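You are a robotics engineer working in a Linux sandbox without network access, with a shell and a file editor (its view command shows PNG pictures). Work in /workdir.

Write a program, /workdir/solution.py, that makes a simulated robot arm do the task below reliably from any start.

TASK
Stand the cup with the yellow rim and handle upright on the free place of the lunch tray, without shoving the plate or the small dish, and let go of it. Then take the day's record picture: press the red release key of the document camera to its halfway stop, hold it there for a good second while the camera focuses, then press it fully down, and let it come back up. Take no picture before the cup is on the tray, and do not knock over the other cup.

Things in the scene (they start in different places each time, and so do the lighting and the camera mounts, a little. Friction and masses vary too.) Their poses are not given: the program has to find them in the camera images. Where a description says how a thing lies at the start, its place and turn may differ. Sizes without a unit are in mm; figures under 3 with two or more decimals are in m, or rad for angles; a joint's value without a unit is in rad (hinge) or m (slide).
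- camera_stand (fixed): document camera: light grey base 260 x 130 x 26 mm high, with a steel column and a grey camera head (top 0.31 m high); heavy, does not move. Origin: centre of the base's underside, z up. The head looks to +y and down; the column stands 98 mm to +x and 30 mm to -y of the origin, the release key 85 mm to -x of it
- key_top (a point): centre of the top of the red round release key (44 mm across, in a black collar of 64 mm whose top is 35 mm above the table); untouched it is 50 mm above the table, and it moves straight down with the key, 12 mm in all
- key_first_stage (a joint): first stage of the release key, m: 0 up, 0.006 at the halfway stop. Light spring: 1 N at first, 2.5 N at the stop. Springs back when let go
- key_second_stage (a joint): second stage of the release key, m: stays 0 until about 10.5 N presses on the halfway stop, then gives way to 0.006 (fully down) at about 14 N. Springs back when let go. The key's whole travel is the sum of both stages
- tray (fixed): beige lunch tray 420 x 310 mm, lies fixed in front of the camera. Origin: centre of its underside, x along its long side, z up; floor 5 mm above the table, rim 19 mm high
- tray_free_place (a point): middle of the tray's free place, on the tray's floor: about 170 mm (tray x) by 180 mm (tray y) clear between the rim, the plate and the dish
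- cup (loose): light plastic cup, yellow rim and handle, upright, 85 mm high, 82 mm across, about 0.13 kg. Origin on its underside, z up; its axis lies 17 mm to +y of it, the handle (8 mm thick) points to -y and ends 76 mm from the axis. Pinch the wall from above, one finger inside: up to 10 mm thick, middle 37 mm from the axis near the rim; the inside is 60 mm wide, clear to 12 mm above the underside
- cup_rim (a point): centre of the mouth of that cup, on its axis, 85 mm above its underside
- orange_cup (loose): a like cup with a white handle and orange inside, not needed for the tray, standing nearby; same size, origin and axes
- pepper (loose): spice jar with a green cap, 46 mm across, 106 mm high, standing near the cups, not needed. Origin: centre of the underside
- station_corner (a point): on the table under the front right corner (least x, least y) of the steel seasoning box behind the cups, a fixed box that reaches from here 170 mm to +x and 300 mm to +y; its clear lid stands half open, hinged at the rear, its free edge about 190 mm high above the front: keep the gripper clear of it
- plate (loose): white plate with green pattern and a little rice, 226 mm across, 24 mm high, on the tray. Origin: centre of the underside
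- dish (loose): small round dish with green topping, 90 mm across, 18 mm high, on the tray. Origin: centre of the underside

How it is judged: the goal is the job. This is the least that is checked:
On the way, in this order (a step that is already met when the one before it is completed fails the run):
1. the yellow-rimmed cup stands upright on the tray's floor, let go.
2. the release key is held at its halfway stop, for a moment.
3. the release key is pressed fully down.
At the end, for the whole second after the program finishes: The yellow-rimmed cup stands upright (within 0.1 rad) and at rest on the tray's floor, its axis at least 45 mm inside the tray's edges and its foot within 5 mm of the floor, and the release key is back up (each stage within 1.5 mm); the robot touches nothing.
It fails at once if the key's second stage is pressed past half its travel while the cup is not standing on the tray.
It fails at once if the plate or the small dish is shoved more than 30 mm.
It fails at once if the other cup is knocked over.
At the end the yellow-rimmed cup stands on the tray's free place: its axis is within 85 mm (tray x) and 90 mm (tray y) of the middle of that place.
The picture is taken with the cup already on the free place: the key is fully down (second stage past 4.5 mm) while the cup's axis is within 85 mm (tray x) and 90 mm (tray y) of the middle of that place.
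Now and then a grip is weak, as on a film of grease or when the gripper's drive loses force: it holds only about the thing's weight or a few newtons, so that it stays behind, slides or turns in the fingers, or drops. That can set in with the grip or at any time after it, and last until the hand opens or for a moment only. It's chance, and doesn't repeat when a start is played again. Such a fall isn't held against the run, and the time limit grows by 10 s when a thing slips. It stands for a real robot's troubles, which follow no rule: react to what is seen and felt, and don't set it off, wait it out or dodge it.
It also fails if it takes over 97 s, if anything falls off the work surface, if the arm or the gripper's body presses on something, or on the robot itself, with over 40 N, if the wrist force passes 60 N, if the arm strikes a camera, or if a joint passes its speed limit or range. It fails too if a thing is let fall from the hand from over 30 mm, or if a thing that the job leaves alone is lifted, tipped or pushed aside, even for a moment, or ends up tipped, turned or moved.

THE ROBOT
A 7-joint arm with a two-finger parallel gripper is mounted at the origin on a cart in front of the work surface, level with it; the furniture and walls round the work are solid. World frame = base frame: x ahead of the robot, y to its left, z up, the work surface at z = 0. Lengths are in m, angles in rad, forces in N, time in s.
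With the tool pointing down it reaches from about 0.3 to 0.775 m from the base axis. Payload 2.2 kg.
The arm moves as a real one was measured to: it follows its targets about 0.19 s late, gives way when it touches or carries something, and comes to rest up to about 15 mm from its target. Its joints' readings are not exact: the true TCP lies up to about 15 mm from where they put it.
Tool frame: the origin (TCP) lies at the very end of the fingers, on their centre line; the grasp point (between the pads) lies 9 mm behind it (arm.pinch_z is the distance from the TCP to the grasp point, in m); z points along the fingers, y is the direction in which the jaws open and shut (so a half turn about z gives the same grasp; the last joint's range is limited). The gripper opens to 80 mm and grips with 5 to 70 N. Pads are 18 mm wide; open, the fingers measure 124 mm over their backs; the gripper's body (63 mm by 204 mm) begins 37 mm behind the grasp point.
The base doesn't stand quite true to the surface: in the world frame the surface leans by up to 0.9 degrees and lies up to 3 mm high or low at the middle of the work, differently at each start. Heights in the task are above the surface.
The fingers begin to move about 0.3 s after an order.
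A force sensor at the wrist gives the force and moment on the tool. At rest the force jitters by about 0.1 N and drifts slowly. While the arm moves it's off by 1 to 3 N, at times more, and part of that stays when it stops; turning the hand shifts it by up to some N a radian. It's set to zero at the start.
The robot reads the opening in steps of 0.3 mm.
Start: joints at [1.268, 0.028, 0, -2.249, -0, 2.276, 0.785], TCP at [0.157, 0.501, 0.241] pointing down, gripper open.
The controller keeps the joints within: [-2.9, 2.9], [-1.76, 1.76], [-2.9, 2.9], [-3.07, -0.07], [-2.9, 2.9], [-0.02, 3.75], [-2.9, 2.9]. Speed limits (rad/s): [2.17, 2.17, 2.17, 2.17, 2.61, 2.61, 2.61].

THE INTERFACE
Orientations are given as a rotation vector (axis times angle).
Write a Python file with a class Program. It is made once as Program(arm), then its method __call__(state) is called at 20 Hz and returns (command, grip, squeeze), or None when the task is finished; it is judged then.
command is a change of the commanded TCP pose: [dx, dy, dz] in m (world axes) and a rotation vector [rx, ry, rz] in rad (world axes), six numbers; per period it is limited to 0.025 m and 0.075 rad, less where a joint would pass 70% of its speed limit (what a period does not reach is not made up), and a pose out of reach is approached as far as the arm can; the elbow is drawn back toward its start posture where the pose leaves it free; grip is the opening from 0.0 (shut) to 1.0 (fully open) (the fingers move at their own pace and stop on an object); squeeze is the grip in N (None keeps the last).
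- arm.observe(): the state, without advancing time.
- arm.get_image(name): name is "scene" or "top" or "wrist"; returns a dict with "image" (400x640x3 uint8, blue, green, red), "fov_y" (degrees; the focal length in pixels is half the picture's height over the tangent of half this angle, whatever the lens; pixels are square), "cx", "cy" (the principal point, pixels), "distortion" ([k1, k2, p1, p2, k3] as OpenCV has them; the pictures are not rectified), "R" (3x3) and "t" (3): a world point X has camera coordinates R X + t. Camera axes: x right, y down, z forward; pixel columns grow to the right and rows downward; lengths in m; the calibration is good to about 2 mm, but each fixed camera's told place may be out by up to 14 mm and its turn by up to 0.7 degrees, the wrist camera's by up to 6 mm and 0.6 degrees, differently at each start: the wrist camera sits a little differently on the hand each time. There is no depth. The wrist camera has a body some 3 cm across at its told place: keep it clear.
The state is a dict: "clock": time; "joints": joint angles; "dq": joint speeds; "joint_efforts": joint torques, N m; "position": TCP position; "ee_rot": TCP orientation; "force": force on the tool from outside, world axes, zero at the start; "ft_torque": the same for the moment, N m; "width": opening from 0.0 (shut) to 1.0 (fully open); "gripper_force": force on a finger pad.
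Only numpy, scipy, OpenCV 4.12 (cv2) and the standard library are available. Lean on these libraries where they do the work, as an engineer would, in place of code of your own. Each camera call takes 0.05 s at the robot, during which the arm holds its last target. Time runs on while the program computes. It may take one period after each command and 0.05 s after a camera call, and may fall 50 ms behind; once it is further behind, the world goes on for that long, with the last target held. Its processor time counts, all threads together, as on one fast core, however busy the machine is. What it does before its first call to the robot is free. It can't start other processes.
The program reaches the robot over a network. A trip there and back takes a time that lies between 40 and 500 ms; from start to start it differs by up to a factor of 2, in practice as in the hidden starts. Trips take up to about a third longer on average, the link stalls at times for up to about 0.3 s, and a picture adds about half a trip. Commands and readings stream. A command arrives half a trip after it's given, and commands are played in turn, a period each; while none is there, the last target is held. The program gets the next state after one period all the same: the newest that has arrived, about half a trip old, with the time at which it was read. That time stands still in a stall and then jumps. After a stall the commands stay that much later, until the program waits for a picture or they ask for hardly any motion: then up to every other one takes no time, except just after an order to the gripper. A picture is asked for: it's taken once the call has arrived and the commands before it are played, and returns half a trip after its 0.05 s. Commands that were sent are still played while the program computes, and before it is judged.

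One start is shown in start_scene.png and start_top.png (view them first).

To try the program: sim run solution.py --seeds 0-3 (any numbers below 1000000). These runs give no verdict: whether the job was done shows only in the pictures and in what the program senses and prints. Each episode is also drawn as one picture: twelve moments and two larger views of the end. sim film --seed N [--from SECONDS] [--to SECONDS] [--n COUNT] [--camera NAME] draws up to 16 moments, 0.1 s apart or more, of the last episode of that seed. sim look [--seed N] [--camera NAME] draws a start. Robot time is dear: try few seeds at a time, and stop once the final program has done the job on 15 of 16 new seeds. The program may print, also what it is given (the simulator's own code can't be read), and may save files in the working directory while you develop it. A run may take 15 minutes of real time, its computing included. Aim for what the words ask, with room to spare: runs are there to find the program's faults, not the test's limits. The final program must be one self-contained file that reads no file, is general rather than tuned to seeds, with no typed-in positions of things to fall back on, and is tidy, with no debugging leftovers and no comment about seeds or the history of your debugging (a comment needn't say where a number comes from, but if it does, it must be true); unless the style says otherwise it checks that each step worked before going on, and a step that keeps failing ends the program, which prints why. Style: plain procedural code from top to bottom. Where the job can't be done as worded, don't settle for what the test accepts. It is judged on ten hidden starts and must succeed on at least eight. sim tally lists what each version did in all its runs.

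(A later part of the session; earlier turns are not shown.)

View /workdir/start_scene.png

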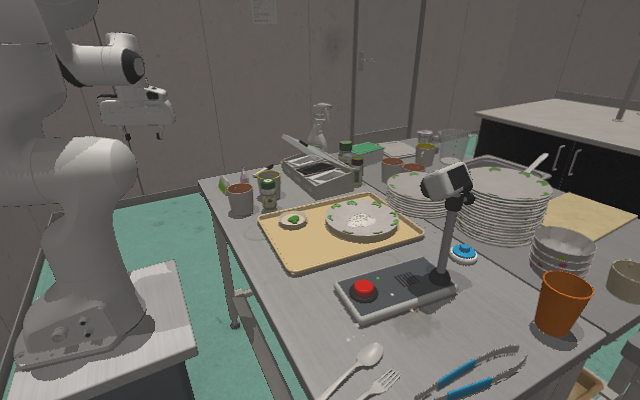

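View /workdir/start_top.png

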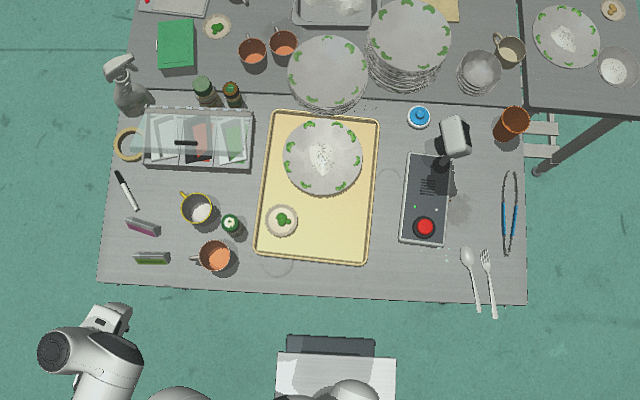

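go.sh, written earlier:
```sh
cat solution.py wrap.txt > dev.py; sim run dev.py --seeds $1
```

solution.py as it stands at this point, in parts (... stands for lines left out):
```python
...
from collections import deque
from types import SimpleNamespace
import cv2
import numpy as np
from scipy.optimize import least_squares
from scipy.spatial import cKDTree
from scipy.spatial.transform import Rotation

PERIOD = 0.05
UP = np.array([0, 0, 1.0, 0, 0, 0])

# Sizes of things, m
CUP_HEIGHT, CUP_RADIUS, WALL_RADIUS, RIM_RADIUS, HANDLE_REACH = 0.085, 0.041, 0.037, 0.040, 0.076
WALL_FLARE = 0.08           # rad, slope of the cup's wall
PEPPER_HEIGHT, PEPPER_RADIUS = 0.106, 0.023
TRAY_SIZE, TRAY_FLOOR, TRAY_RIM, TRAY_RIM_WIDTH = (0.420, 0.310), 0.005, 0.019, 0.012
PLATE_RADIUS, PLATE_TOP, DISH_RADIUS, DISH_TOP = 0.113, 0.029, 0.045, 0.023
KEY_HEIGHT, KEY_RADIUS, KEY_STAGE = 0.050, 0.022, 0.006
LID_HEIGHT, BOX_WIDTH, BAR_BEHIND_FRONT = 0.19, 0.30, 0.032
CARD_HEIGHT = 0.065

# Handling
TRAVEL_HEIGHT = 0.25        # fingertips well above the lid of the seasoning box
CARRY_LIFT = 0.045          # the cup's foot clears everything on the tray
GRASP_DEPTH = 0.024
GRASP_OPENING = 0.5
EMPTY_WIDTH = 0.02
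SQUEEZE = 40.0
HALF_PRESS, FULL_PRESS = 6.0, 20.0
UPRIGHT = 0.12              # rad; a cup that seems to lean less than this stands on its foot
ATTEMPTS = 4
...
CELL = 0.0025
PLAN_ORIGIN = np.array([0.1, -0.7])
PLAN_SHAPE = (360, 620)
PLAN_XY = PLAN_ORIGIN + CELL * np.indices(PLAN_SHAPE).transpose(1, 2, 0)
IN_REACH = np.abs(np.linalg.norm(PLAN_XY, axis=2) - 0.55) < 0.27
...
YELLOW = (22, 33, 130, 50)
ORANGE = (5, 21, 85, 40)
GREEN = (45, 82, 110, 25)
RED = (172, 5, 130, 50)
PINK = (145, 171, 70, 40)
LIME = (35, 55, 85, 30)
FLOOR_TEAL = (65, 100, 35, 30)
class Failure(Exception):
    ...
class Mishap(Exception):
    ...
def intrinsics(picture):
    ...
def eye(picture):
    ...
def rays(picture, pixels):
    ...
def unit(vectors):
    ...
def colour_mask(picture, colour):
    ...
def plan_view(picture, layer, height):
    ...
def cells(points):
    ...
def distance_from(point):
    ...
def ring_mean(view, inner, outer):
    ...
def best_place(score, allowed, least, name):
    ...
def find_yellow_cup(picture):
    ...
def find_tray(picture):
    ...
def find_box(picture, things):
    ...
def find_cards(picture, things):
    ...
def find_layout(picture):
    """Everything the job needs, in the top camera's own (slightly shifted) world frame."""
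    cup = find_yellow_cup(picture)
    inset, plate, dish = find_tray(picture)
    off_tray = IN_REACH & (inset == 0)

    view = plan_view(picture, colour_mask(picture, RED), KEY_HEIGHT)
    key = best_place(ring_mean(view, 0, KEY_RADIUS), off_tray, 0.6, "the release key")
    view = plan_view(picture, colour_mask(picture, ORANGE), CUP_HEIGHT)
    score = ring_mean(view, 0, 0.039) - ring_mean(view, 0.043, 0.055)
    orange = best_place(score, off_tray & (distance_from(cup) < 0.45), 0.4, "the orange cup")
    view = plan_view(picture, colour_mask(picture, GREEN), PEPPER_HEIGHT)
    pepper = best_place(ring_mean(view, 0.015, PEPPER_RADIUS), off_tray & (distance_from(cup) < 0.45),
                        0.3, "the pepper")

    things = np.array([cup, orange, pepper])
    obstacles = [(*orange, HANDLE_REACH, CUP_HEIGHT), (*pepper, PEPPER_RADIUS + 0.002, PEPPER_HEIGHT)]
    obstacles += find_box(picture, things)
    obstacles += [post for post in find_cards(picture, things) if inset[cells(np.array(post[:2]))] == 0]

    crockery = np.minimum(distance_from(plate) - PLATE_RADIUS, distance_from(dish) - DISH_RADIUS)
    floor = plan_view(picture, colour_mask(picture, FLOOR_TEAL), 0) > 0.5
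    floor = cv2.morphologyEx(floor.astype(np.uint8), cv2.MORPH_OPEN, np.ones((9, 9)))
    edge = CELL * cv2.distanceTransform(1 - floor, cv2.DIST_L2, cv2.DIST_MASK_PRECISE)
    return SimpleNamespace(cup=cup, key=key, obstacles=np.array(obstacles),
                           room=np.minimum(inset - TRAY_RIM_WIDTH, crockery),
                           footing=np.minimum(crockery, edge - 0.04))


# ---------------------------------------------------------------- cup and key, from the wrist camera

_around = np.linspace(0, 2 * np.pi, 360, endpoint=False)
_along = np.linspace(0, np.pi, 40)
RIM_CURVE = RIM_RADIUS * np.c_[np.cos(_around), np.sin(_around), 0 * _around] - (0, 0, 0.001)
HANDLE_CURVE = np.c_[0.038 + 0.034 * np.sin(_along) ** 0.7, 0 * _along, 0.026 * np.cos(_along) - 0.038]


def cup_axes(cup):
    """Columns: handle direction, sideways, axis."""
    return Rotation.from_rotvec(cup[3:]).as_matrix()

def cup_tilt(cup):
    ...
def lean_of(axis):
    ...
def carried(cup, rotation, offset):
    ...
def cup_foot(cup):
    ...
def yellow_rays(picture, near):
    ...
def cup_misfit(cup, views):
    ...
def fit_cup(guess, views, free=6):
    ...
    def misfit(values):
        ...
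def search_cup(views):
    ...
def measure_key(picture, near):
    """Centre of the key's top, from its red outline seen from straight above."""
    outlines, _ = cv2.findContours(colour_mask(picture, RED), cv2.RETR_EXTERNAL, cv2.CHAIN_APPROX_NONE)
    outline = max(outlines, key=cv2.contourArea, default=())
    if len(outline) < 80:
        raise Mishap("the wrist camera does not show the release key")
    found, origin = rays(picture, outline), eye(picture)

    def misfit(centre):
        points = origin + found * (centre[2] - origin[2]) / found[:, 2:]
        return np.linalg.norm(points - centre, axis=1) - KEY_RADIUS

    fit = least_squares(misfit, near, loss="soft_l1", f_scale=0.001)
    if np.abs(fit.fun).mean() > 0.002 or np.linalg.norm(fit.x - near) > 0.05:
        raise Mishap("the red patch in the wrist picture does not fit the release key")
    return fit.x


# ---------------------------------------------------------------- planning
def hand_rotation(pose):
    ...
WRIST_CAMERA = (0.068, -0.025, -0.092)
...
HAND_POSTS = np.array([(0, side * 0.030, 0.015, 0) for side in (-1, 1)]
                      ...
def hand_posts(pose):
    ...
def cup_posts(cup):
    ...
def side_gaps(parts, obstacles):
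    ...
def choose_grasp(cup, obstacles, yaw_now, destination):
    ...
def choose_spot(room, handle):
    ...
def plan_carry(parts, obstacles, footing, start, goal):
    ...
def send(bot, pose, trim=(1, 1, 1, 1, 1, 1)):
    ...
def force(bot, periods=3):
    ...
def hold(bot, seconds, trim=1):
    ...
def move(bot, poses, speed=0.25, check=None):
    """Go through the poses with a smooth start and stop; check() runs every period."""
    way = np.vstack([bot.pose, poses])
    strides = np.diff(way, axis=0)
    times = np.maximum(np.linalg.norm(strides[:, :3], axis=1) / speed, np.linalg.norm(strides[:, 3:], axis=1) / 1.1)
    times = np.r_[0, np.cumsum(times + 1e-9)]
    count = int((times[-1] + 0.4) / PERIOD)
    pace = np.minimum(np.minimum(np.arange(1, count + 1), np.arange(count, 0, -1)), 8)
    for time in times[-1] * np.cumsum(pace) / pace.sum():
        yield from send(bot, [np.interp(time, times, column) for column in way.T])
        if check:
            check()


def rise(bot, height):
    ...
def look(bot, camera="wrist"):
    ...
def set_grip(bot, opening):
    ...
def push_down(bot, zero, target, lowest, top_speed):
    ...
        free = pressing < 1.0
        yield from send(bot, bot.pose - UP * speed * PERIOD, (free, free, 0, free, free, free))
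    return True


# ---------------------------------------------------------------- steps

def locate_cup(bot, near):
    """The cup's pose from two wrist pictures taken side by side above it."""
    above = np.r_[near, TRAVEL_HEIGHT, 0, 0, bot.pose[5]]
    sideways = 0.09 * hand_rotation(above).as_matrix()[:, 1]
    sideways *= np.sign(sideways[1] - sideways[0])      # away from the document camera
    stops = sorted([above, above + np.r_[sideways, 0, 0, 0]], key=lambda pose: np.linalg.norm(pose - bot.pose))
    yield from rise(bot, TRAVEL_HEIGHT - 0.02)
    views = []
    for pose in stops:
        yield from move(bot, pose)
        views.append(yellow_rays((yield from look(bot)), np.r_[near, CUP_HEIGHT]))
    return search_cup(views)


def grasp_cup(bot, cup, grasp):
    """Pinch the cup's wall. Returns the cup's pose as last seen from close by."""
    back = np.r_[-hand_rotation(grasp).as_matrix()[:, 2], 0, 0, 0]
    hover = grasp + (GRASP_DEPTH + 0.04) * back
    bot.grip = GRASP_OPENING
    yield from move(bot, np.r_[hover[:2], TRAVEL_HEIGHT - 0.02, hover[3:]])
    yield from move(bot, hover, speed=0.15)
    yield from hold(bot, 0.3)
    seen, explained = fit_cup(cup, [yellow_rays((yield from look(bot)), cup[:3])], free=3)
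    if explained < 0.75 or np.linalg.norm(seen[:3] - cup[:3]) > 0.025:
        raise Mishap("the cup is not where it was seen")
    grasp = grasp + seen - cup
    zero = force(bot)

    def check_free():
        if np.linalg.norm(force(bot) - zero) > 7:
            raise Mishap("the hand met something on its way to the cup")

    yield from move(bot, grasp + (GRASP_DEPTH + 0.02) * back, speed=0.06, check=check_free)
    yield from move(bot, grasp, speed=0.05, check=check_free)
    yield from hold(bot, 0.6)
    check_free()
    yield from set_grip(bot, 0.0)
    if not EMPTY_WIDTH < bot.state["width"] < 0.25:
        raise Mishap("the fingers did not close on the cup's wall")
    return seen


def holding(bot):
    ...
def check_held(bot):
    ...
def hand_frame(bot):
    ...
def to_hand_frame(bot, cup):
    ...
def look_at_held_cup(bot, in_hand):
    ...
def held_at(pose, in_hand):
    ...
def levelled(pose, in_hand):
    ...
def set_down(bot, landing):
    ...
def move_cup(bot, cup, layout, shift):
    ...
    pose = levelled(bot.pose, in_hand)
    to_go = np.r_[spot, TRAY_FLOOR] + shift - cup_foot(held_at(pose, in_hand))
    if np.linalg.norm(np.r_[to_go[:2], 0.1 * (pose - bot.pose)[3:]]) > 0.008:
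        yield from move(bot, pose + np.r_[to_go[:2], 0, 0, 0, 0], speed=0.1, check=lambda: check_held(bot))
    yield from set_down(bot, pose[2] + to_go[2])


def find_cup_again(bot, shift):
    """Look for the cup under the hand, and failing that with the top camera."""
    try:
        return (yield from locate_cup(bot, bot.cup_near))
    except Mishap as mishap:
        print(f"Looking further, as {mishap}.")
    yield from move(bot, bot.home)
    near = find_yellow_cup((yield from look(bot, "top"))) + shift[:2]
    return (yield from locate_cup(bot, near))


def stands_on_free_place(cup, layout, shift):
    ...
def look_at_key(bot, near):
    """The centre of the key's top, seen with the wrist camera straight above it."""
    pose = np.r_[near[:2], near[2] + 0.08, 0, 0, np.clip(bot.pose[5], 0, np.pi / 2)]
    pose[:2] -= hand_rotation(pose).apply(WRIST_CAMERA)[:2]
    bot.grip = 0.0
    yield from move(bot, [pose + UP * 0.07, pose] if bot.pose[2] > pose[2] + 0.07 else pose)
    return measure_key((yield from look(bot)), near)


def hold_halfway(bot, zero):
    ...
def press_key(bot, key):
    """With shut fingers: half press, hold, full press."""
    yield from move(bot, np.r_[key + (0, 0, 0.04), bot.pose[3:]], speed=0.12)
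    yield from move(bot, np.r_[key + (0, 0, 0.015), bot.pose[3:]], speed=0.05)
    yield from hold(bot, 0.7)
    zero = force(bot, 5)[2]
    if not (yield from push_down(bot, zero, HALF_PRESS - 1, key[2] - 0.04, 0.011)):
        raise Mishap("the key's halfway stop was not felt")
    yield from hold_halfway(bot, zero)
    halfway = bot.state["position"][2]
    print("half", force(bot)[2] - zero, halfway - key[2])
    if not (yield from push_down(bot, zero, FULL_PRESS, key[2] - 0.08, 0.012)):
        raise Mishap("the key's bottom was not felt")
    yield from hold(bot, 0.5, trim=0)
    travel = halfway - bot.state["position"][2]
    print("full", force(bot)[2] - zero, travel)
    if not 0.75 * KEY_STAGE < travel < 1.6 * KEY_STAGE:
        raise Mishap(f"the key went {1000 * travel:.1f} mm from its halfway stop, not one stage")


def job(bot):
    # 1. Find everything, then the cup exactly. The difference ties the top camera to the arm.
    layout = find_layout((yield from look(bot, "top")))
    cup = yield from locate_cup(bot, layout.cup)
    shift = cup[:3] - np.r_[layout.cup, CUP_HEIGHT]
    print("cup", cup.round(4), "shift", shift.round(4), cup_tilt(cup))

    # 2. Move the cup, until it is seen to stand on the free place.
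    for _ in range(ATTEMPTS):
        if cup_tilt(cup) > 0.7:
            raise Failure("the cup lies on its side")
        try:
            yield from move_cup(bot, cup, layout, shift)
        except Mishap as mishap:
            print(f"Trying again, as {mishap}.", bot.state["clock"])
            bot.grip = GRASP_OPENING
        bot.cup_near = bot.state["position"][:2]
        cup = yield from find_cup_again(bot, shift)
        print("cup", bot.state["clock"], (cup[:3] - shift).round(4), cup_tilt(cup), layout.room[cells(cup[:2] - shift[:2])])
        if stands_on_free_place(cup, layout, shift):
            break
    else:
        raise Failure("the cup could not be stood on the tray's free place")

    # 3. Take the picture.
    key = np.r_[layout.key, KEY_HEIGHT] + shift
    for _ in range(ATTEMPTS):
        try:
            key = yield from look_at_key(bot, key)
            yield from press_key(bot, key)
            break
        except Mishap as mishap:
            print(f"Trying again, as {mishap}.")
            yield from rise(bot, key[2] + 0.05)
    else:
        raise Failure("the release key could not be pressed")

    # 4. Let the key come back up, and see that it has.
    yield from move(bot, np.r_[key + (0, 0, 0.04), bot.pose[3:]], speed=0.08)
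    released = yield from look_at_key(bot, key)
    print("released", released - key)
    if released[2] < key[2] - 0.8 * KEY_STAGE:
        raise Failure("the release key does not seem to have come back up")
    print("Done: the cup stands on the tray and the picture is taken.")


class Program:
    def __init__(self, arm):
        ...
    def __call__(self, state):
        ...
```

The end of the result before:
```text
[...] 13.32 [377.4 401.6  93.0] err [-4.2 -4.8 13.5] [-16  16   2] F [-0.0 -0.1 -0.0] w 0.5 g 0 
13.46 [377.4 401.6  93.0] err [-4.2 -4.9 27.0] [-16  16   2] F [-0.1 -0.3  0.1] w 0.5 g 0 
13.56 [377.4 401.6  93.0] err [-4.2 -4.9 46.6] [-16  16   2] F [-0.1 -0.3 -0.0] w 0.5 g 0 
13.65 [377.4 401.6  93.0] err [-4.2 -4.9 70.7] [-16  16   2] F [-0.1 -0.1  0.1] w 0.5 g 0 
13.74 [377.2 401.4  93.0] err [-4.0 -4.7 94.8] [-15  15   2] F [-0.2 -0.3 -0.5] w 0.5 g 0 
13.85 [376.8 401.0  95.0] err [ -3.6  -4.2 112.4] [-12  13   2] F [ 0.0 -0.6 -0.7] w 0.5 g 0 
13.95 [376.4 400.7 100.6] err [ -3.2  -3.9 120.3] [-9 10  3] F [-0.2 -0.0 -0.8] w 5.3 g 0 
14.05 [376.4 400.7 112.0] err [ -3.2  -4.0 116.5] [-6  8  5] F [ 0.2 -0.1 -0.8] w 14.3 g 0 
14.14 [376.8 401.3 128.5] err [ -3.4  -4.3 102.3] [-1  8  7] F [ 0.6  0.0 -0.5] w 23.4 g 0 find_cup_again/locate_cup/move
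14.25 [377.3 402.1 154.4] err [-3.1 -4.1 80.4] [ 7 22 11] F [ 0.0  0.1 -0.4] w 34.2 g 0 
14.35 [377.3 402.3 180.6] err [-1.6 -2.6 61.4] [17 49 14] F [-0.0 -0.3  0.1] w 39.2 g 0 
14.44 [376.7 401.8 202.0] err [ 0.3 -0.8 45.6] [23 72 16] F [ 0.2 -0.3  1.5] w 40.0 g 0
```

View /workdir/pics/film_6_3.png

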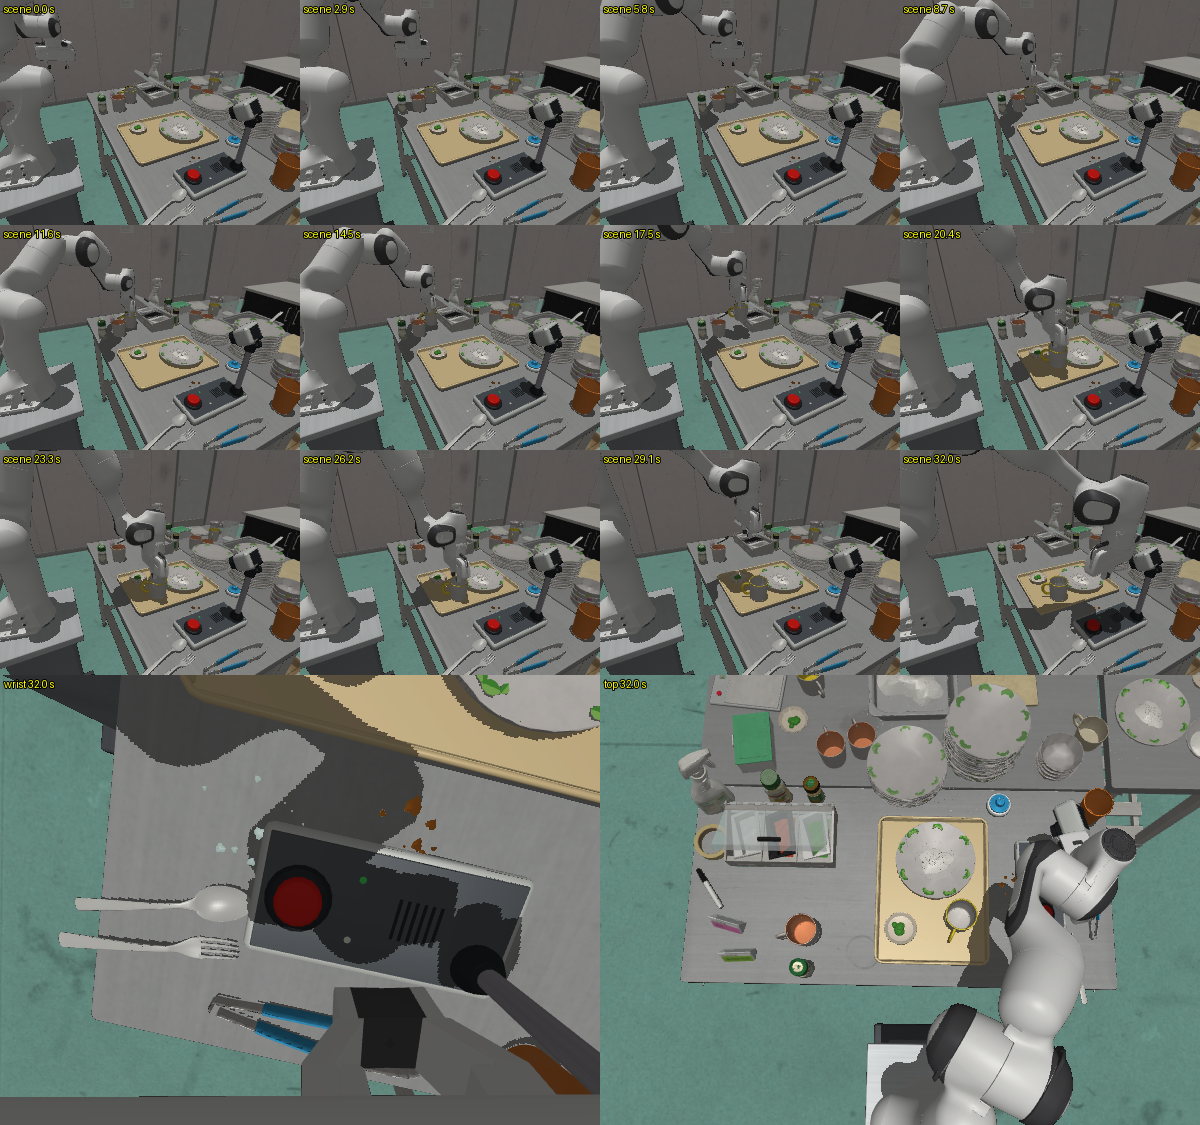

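```bash
cd /workdir; cat > t_key.py <<'E'
import pickle,glob,numpy as np,cv2,solution as S
from scipy.optimize import least_squares
np.set_printoptions(precision=4,suppress=True,linewidth=200)
ims=[];V=[]
for f in sorted(glob.glob('data/run*')):
    pics,log=pickle.load(open(f,'rb')); L=S.find_layout(pics[0][1])
    p=pics[-1][1]; m=S.colour_mask(p,S.RED); k=S.measure_key(p,np.r_[L.key,.05]); print(f,k,p['fov_y'],p['distortion'])
    v,u=np.argwhere(m).mean(0).astype(int); im=p['image'].copy(); im2=im.copy(); im2[m>0]=255
    ims.append(cv2.resize(np.vstack([im[v-60:v+60,u-60:u+60],im2[v-60:v+60,u-60:u+60]]),None,fx=4,fy=4))
    for i in (1,2,3):
        v=[S.yellow_rays(pics[i][1],np.r_[L.cup,.085])]
        if i==1: c0=S.search_cup(v+[S.yellow_rays(pics[2][1],np.r_[L.cup,.085])]); h=S.cup_axes(c0)[:,0]; c0=np.r_[c0[:3],0,0,np.arctan2(h[1],h[0])]
        c,_=S.fit_cup(c0,v,free=3); V.append((c,v)); print('   ',c[:3])
cv2.imwrite('m.png',np.hstack(ims))
from scipy.spatial import cKDTree
a=np.linspace(0,np.pi,120)
def res(x):
    H=np.c_[.038+x[0]*np.abs(np.sin(a))**x[1],0*a,x[2]*np.cos(a)+x[3]+x[4]*np.sin(a)]; out=[]
    for n,(c,((o,f),)) in enumerate(V):
        c=c.copy(); c[5]+=x[5+n//3]
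        R=S.cup_axes(c); rim=S.RIM_CURVE@R.T+c[:3]-o; d,i=cKDTree(S.unit(rim)).query(f); g=f[d*np.linalg.norm(rim[i],axis=1)>.004]
        hh=H@R.T+c[:3]-o; d,i=cKDTree(S.unit(hh)).query(g); out.append(d*np.linalg.norm(hh[i],axis=1))
    return np.concatenate(out)
x0=np.r_[.034,.7,.026,-.038,0,np.zeros(len(V)//3)]
r=least_squares(res,x0,loss='soft_l1',f_scale=.004,x_scale=np.r_[.01,.3,.01,.01,.01,np.full(len(V)//3,.1)],diff_step=None);print(r.x,np.percentile(res(x0),[50,90,99]),np.percentile(r.fun,[50,90,99]))
E
python3 t_key.py
```

View /workdir/m.png

```text
data/run_17992151530313.pkl [ 0.5342 -0.3192  0.0502] 67.32275867716606 [-0.0321  0.      0.      0.      0.    ]
    [0.4505 0.2903 0.0985]
    [0.4508 0.2868 0.0969]
    [0.4491 0.2924 0.096 ]
Traceback (most recent call last):
  File "/workdir/t_key.py", line 7, in <module>
    p=pics[-1][1]; m=S.colour_mask(p,S.RED); k=S.measure_key(p,np.r_[L.key,.05]); print(f,k,p['fov_y'],p['distortion'])
                                               ~~~~~~~~~~~~~^^^^^^^^^^^^^^^^^^^^
  File "/workdir/solution.py", line 327, in measure_key
    raise Mishap("the red patch in the wrist picture does not fit the release key")
solution.Mishap: the red patch in the wrist picture does not fit the release key
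```

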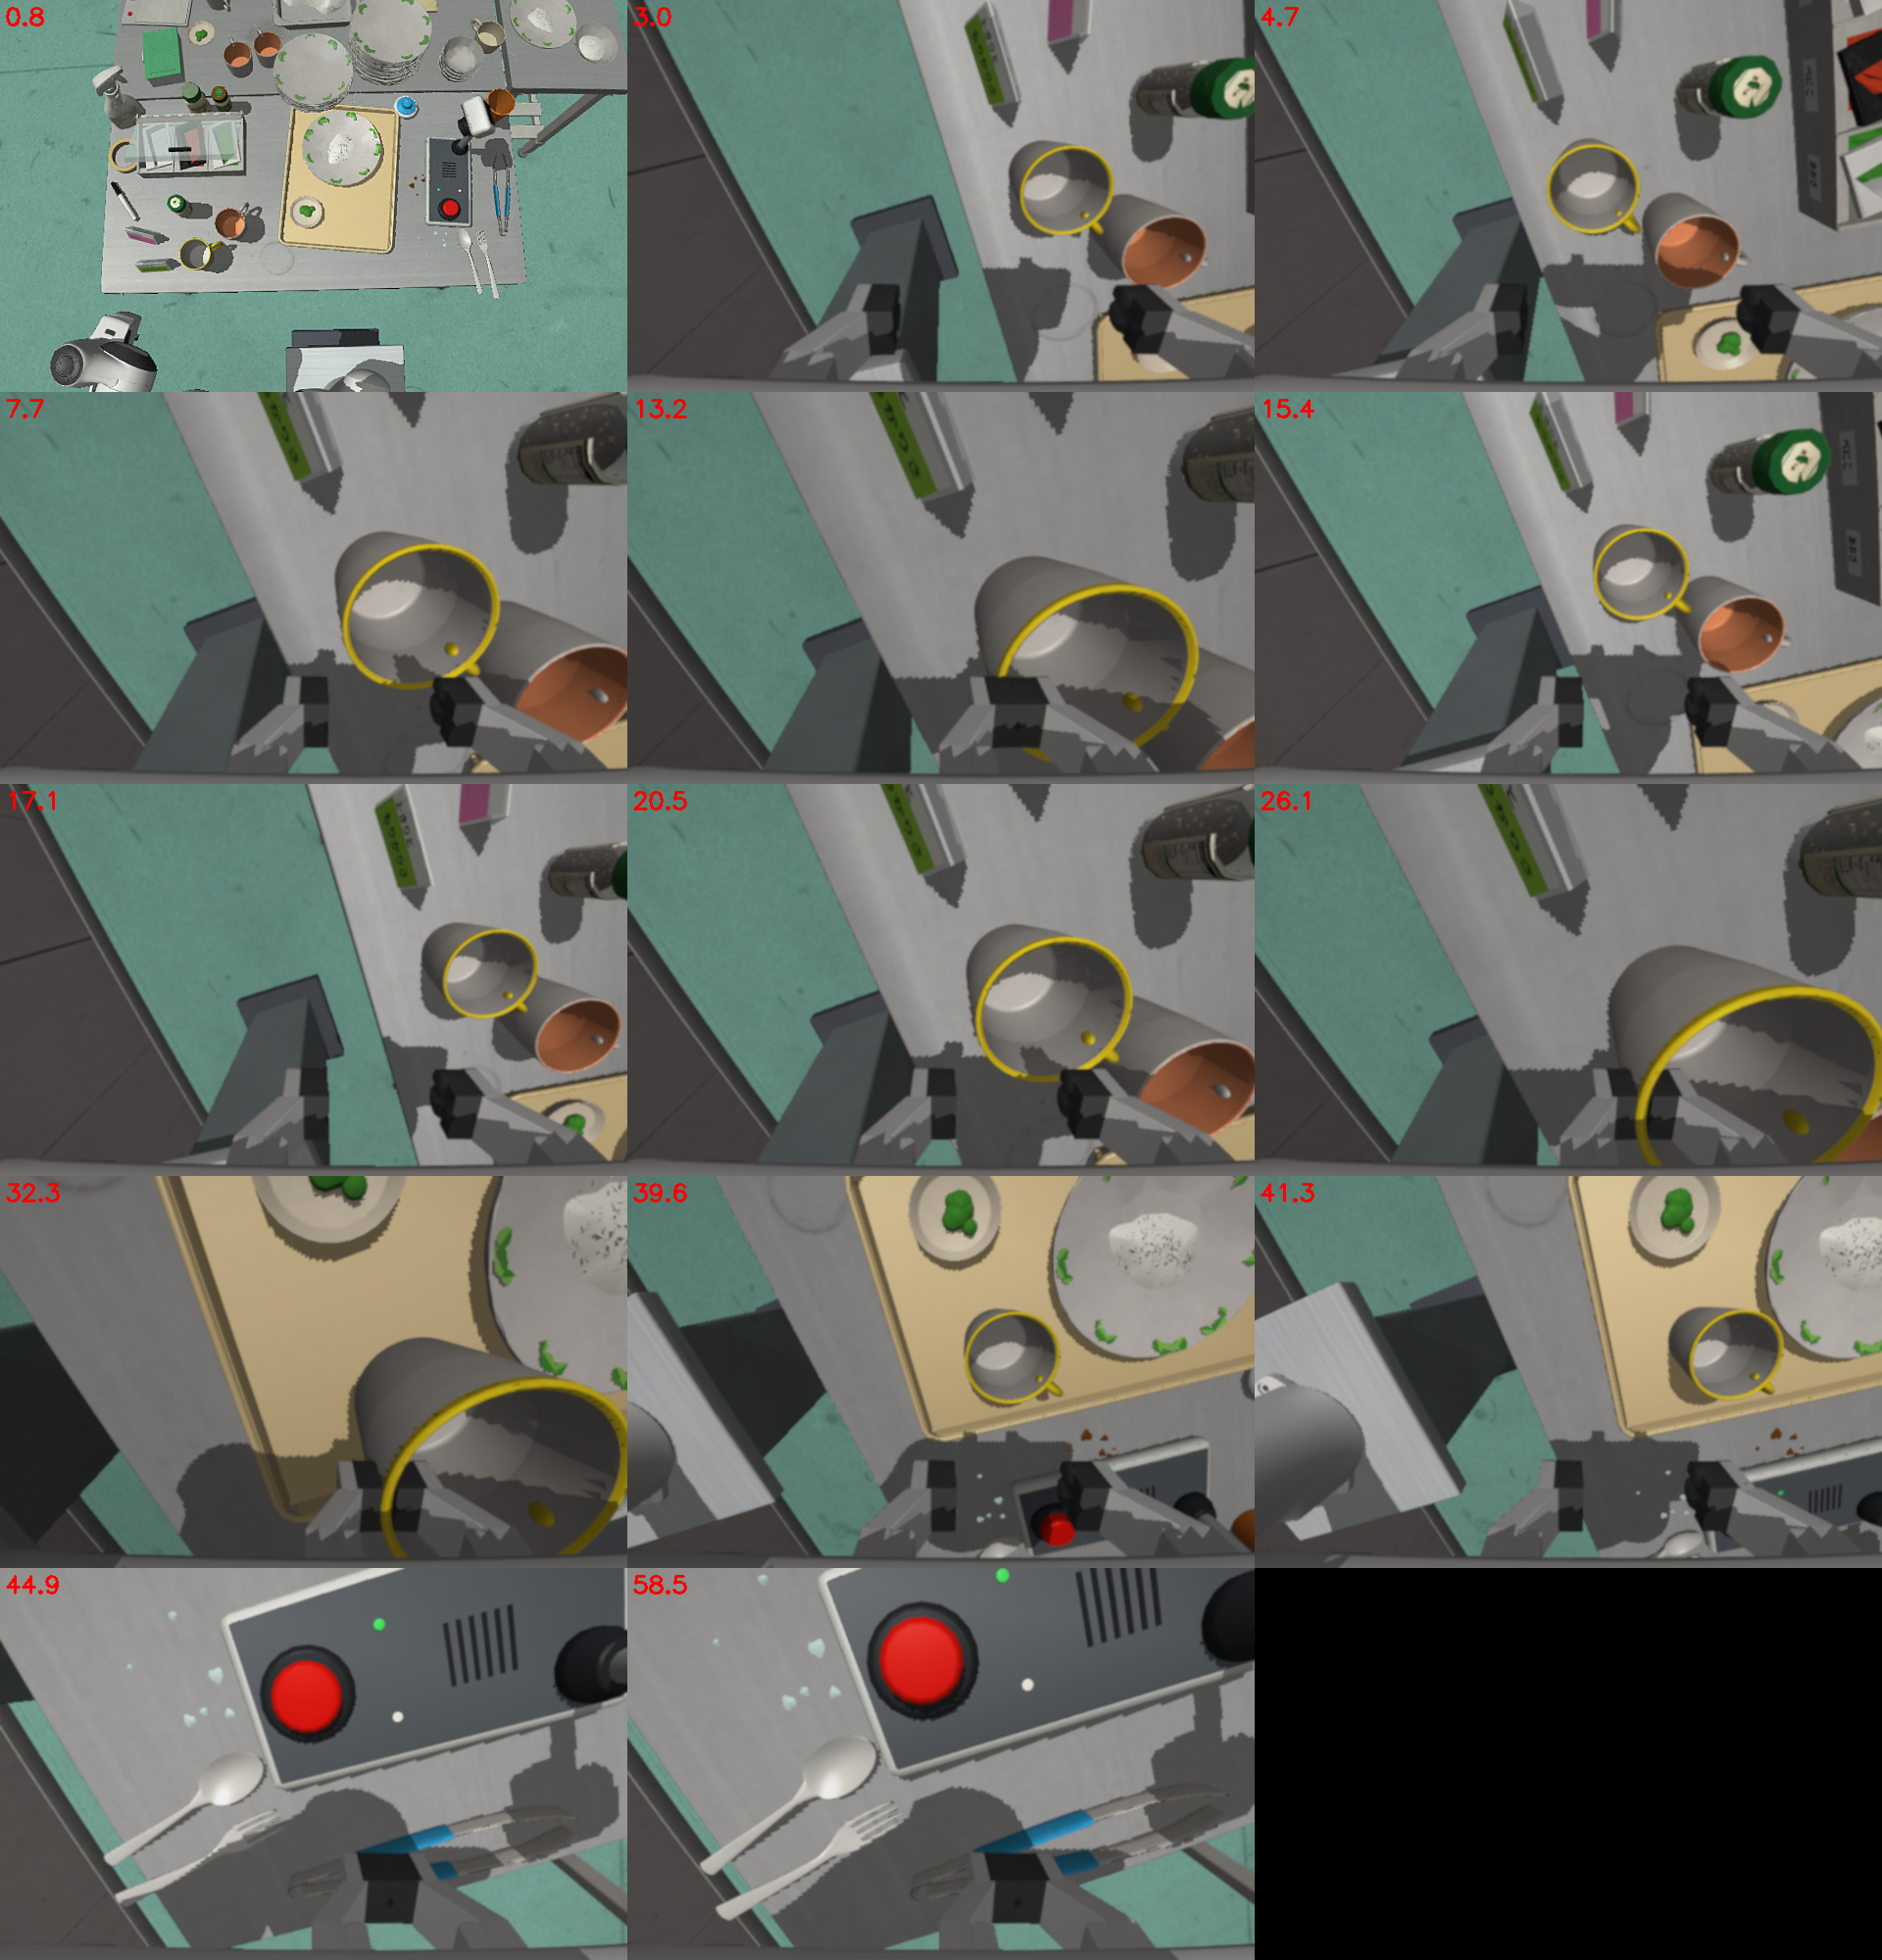

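```bash
cd /workdir; python3 - <<'E'
s=open('solution.py').read()
s=s.replace('''    fit = least_squares(misfit, near, loss="soft_l1", f_scale=0.001)
''','''    middle = found.mean(0)
    fit = least_squares(misfit, origin + middle * (near[2] - origin[2]) / middle[2], loss="soft_l1", f_scale=0.001)
''')
open('solution.py','w').write(s)
E
python3 t_key.py
```

View /workdir/m.png

```text
data/run_17992151530313.pkl [ 0.5342 -0.3192  0.0502] 67.32275867716606 [-0.0321  0.      0.      0.      0.    ]
    [0.4505 0.2903 0.0985]
    [0.4508 0.2868 0.0969]
    [0.4491 0.2924 0.096 ]
data/run_17992153245360.pkl [ 0.5213 -0.3054  0.0487] 67.32275867716606 [-0.0321  0.      0.      0.      0.    ]
    [0.4122 0.234  0.0953]
    [0.4124 0.2307 0.0942]
    [0.4086 0.2365 0.092 ]
data/run_17992153246783.pkl [ 0.5113 -0.3187  0.0412] 67.32275867716606 [-0.0321  0.      0.      0.      0.    ]
    [0.4113 0.383  0.0967]
    [0.4128 0.3793 0.0923]
    [0.4076 0.3852 0.0936]
data/run_17992153249554.pkl [ 0.5531 -0.2978  0.0459] 67.32275867716606 [-0.0321  0.      0.      0.      0.    ]
    [0.5263 0.2558 0.0919]
    [0.5272 0.2518 0.09  ]
    [0.5256 0.2531 0.086 ]
[ 0.0336  0.7315  0.0258 -0.0413  0.0098  0.0021 -0.0072 -0.0132  0.0303] [0.0019 0.0039 0.0058] [0.0017 0.0035 0.0052]
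```

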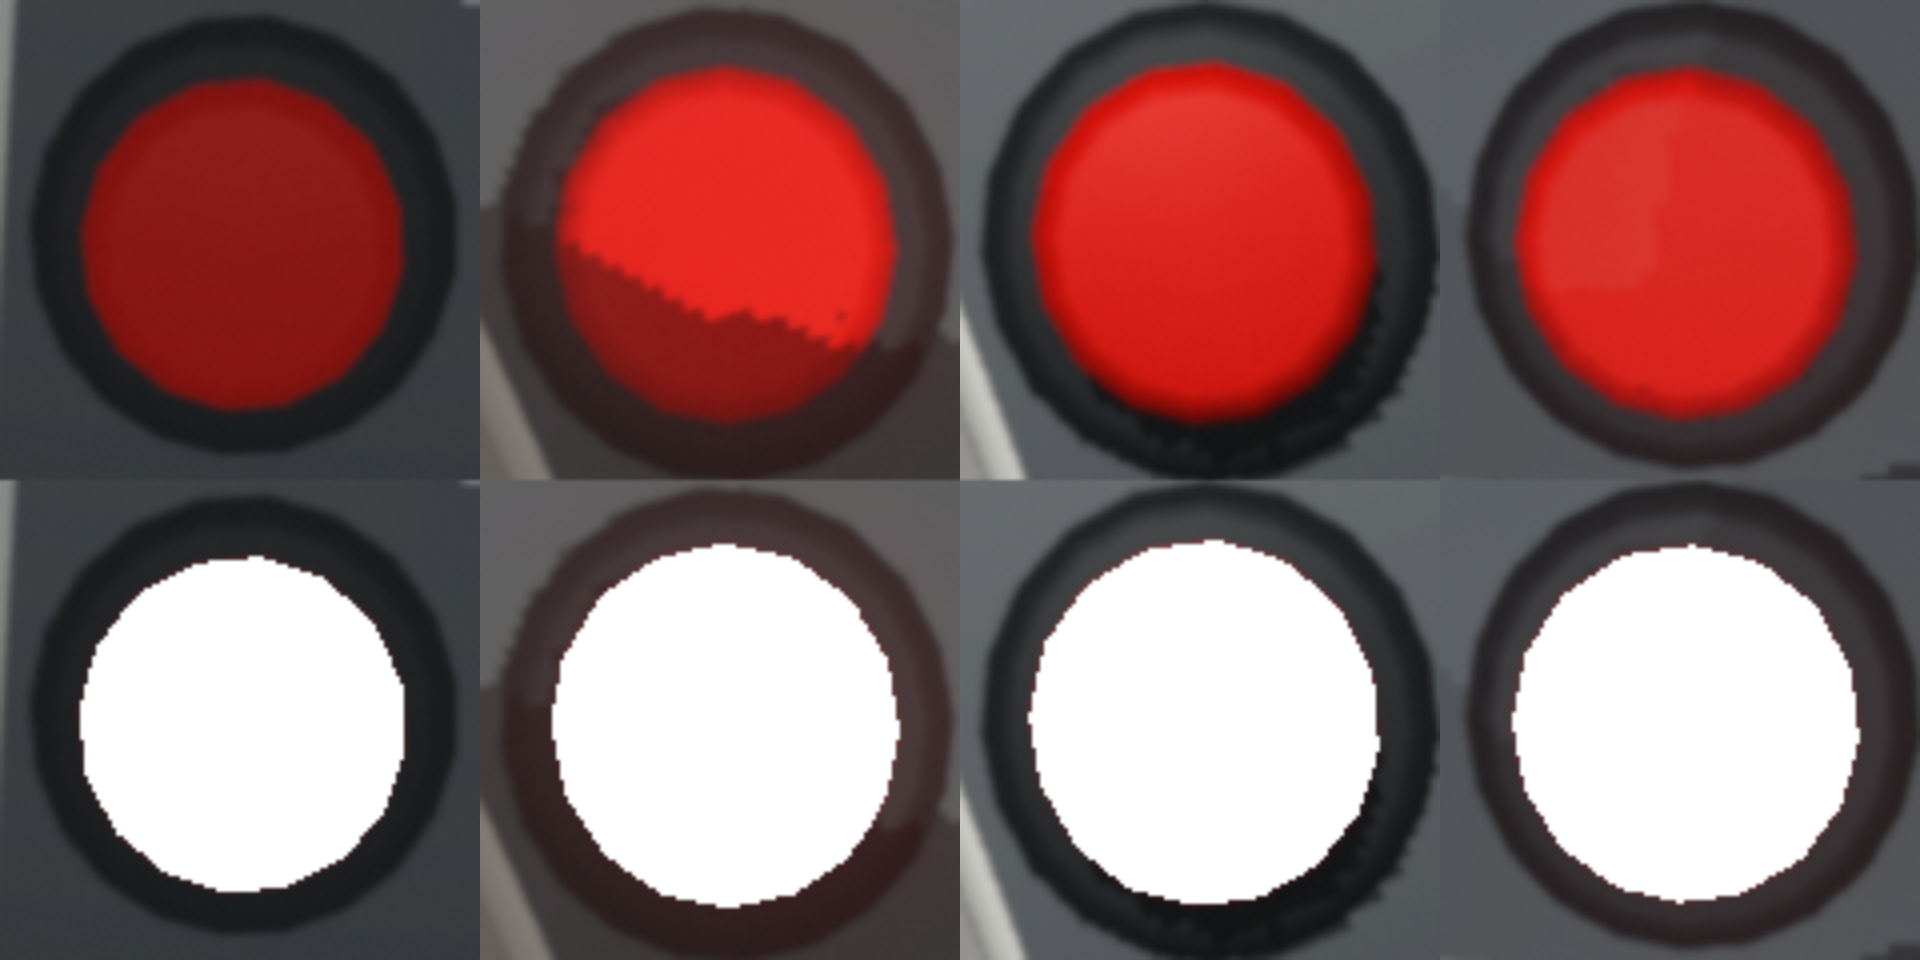

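```bash
cd /workdir; python3 - <<'E'
s=open('solution.py').read()
def rep(a,b):
    global s
    assert s.count(a)==1,(a,s.count(a)); s=s.replace(a,b)
rep("CUP_HEIGHT, CUP_RADIUS, WALL_RADIUS, RIM_RADIUS, HANDLE_REACH = 0.085, 0.041, 0.037, 0.040, 0.076","CUP_HEIGHT, CUP_RADIUS, WALL_RADIUS, HANDLE_REACH = 0.085, 0.041, 0.038, 0.076")
rep("RIM_CURVE = RIM_RADIUS","RIM_CURVE = CUP_RADIUS")
rep("HANDLE_CURVE = np.c_[0.038 + 0.034 * np.sin(_along) ** 0.7, 0 * _along, 0.026 * np.cos(_along) - 0.038]","HANDLE_CURVE = np.c_[0.035 + 0.038 * np.sin(_along) ** 0.7, 0 * _along,\n                     0.027 * np.cos(_along) + 0.01 * np.sin(_along) - 0.042]")
rep("GRASP_DEPTH = 0.024","GRASP_DEPTH = 0.022")
rep("KEY_HEIGHT, KEY_RADIUS, KEY_STAGE = 0.050, 0.022, 0.006","KEY_HEIGHT, KEY_RADIUS, KEY_STAGE, KEY_BEVEL = 0.050, 0.022, 0.006, 0.004")
rep("    return fit.x\n","    return fit.x + (0, 0, KEY_BEVEL)\n")
rep("np.linalg.norm(fit.x - near) > 0.05","np.linalg.norm(fit.x - near) > 0.06")
rep('''    """The centre of the key's top, seen with the wrist camera straight above it."""
    pose = np.r_[near[:2], near[2] + 0.08, 0, 0, np.clip(bot.pose[5], 0, np.pi / 2)]''','''    """The centre of the key's top, seen with the wrist camera straight above it.
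    At zero yaw the hand's long side lies across the way to the document camera's head."""
    pose = np.r_[near[:2], near[2] + 0.08, 0, 0, 0]''')
rep("axis=1) / 1.1)","axis=1) / 1.25)")
rep("key + (0, 0, 0.015), bot.pose[3:]], speed=0.05)","key + (0, 0, 0.014), bot.pose[3:]], speed=0.05)")
rep('''    obstacles += find_box(picture, things)
''','''    obstacles += [(*(key + STAND_FROM_KEY), STAND_RADIUS, STAND_HEIGHT)]
    obstacles += find_box(picture, things)
''')
rep("CARD_HEIGHT = 0.065","STAND_FROM_KEY, STAND_RADIUS, STAND_HEIGHT = (0.183, -0.010), 0.09, 0.31    # column and head\nCARD_HEIGHT = 0.065")
rep("def find_cup_again(bot, shift):","def find_cup_again(bot, near, shift):")
rep("locate_cup(bot, bot.cup_near)","locate_cup(bot, near)")
rep('''            bot.grip = GRASP_OPENING
        bot.cup_near = bot.state["position"][:2]
        cup = yield from find_cup_again(bot, shift)
''','''        near = bot.state["position"][:2]
        if bot.grip != GRASP_OPENING:
            yield from set_grip(bot, GRASP_OPENING)
        cup = yield from find_cup_again(bot, near, shift)
''')
open('solution.py','w').write(s)
E
sh go.sh 3; sh go.sh 5-11
```

```text
seed 3: ran (48.98 s, 0.85 s of it while the program computed)
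  peaks (forces smoothed over 0.04 s; joint_speed as a share of its limit): {'wrist_N': 23.33, 'joint_speed': 0.44}
  printed:
    cup [ 0.5613  0.4132  0.0887 -0.0543  0.0131  2.7161] shift [0.0163 0.0032 0.0037] 0.04022697718548862
    held 14.4667 1.0 [ 0.0001 -0.001  -0.0005] [-0.0023 -0.0387 -0.0167] [-0.079  0.009  0.997]
    held 20.5917 1.0 [ 0.0007 -0.0012  0.0002] [-0.0016 -0.0399 -0.0166] [-0.018 -0.003  1.   ]
    set down True -0.0032897880884461828
    cup 29.25 [ 0.477  -0.1015  0.0863] 0.0458129028870548 0.07049999386072159
    half 6.111646694288839 -0.005813365944872487
    full 21.228509083650273 0.006785974382188073
    released [ 0.00028935  0.00080236 -0.00170491]
    Done: the cup stands on the tray and the picture is taken.
    data/run_17992154905809.pkl
seed 3 drawn, picture: /workdir/pics/film_7_3.png
1 run
seed 5: ran (43.38 s, 0.9 s of it while the program computed)
  peaks (forces smoothed over 0.04 s; joint_speed as a share of its limit): {'wrist_N': 24.31, 'joint_speed': 0.49}
  printed:
    cup [ 0.4046  0.3966  0.085   0.0263 -0.0397 -1.5545] shift [ 0.0171  0.0016 -0.    ] 0.042987088790595304
    held 12.875 1.0 [ 0.0014 -0.0006 -0.0025] [ 0.0023 -0.0377 -0.0188] [-0.026 -0.018  0.999]
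    held 17.075 1.0 [-0.001  -0.0012  0.0005] [ 0.0013 -0.0389 -0.0183] [-0.016  0.02   1.   ]
    set down True -0.002518647662090187
    cup 25.3583 [0.4164 0.037  0.0846] 0.01470040765298857 0.08511612756158944
    half 5.795701014884544 -0.0001963757634183133
    full 21.833023084340816 0.006674821426118187
    released [-0.00027107  0.00071114 -0.00018628]
    Done: the cup stands on the tray and the picture is taken.
    data/run_17992155491530.pkl
seed 6: ran (44.93 s, 0.74 s of it while the program computed)
  peaks (forces smoothed over 0.04 s; joint_speed as a share of its limit): {'wrist_N': 23.79, 'joint_speed': 0.24}
  printed:
    cup [ 0.3725  0.3553  0.0938 -0.0397  0.003   2.2566] shift [0.0175 0.0003 0.0088] 0.03188353514790067
    held 12.95 1.0 [ 0.0006  0.0013 -0.0008] [ 0.0013 -0.0375 -0.0177] [0.006 0.014 1.   ]
    held 17.4083 1.0 [-0.0021  0.0001 -0.0018] [-0.0008 -0.0374 -0.0195] [-0.011  0.046  0.999]
    set down True 0.0009351452748269512
    cup 26.225 [0.4876 0.0174 0.088 ] 0.04252650045033013 0.08549999445676804
    half 6.1567601108672605 -0.007189335648029205
    full 21.564030931719333 0.006782001400229304
    released [-0.00020349  0.0006112  -0.00066549]
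    Done: the cup stands on the tray and the picture is taken.
    data/run_17992155486291.pkl
seed 7: ran (47.58 s, 0.63 s of it while the program computed)
  peaks (forces smoothed over 0.04 s; joint_speed as a share of its limit): {'wrist_N': 24.9, 'joint_speed': 0.36}
  printed:
    cup [ 0.5008  0.3199  0.0908 -0.0383 -0.02    1.5751] shift [ 0.0108 -0.0051  0.0058] 0.038904782495956226
    held 14.6167 1.0 [-0.004  -0.0007 -0.002 ] [-0.0004 -0.0411 -0.0198] [-0.03  -0.015  0.999]
    held 19.7333 0.9925 [-0.0019  0.001  -0.0012] [-0.0024 -0.0401 -0.021 ] [-0.041 -0.003  0.999]
    set down True -0.0010105554187729016
    cup 28.6 [ 0.4942 -0.0029  0.0851] 0.02190797954897161 0.0729999989271164
    half 6.277058787944728 -0.00425459712991786
    full 22.17256237855664 0.006727764103465761
    released [-1.81192249e-05  4.88402961e-04 -8.16269390e-04]
    Done: the cup stands on the tray and the picture is taken.
    data/run_17992155492828.pkl
seed 8: ran (46.64 s, 0.63 s of it while the program computed)
  peaks (forces smoothed over 0.04 s; joint_speed as a share of its limit): {'wrist_N': 23.81, 'joint_speed': 0.46}
  printed:
    cup [ 0.4859  0.366   0.0862 -0.0839  0.0314  2.8644] shift [0.0109 0.001  0.0012] 0.06191751642938185
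    held 13.5167 0.9975 [-0.0042 -0.0043 -0.0016] [-0.0043 -0.0412 -0.0182] [-0.023  0.037  0.999]
    held 19.1417 1.0 [-0.0005 -0.0021 -0.002 ] [-0.0048 -0.0433 -0.0202] [-0.006  0.058  0.998]
    set down True 0.004444365700982361
    cup 27.625 [ 0.4968 -0.0353  0.0893] 0.03679099816847259 0.0754999965429306
    half 6.09568525211 -0.004070563251675187
    full 21.44324689523601 0.006783415152230618
    released [ 0.00015746  0.00082673 -0.00090418]
    Done: the cup stands on the tray and the picture is taken.
    data/run_17992155484816.pkl
seed 9: ran (46.91 s, 0.84 s of it while the program computed)
  peaks (forces smoothed over 0.04 s; joint_speed as a share of its limit): {'wrist_N': 23.14, 'joint_speed': 0.45}
  printed:
    cup [ 0.4898  0.3677  0.0846  0.0172 -0.0513 -1.4929] shift [ 0.0023 -0.0098 -0.0004] 0.049231604628849214
    held 13.8417 1.0 [-0.0019  0.0001 -0.0015] [-0.002  -0.0366 -0.0171] [-0.016 -0.003  1.   ]
    held 19.45 1.0 [-0.0016 -0.0014  0.0033] [-0.0036 -0.038  -0.0138] [-0.003  0.011  1.   ]
    set down True 0.005569965310950942
    cup 27.6583 [ 0.519  -0.0346  0.0919] 0.015988072744988785 0.08480040444852475
    half 6.0889736145507 -0.004950108036901185
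    full 21.27001314754957 0.006911441039478161
    released [-0.00047134  0.00069784 -0.00128756]
    Done: the cup stands on the tray and the picture is taken.
    data/run_17992155982142.pkl
seed 10: ran (60.14 s, 0.96 s of it while the program computed)
  peaks (forces smoothed over 0.04 s; joint_speed as a share of its limit): {'wrist_N': 23.46, 'joint_speed': 0.37}
  printed:
    cup [ 0.3947  0.3526  0.0873 -0.0165 -0.0122  1.1609] shift [ 0.0072 -0.0099  0.0023] 0.019423639562523822
    Trying again, as the cup slipped out of the fingers. 12.9583
    cup 18.1417 [0.3856 0.3556 0.0833] 0.013107465522155987 -0.012000000104308128
    held 26.925 1.0 [-0.0002 -0.0016 -0.0019] [-0.001  -0.0426 -0.0197] [ 0.01  -0.035  0.999]
    held 33.2333 1.0 [-0.0021 -0.0005 -0.0004] [-0.0031 -0.043  -0.02  ] [0.008 0.001 1.   ]
    set down True -0.001081362790051374
    cup 41.7 [ 0.5418 -0.0742  0.0867] 0.024123563923446844 0.08049999922513962
    half 6.172687491116475 -0.0010316836631210288
    full 21.325406806246352 0.00680260823351015
    released [ 0.00010123  0.00045901 -0.00065445]
    Done: the cup stands on the tray and the picture is taken.
    data/run_17992156045690.pkl
seed 11: ran (45.51 s, 1.12 s of it while the program computed)
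  peaks (forces smoothed over 0.04 s; joint_speed as a share of its limit): {'wrist_N': 23.69, 'joint_speed': 0.25}
  printed:
    cup [ 0.4172  0.2092  0.0807 -0.0193 -0.0387  0.1453] shift [ 0.0297 -0.0083 -0.0043] 0.043164146401795375
    held 14.2 1.0 [-0.0084  0.0006 -0.0018] [-0.007  -0.038  -0.0179] [-0.01  -0.018  1.   ]
    held 18.375 1.0 [-0.0022 -0.0001 -0.0017] [-0.0092 -0.0382 -0.0196] [-0.     0.002  1.   ]
    set down True 0.0037980505792557795
    cup 26.8917 [ 0.4493 -0.0944  0.0898] 0.042054120285022235 0.0754999965429306
    half 6.137692200633655 -0.0038849513304111682
    full 21.545713261293223 0.006891877226348243
    released [-0.00080161  0.00091352 -0.00192695]
    Done: the cup stands on the tray and the picture is taken.
    data/run_17992156087235.pkl
seed 5 drawn, picture: /workdir/pics/film_14_5.png
seed 6 drawn, picture: /workdir/pics/film_14_6.png
seed 7 drawn, picture: /workdir/pics/film_14_7.png
seed 8 drawn, picture: /workdir/pics/film_14_8.png
seed 9 drawn, picture: /workdir/pics/film_14_9.png
seed 10 drawn, picture: /workdir/pics/film_14_10.png
seed 11 drawn, picture: /workdir/pics/film_14_11.png
7 run
```

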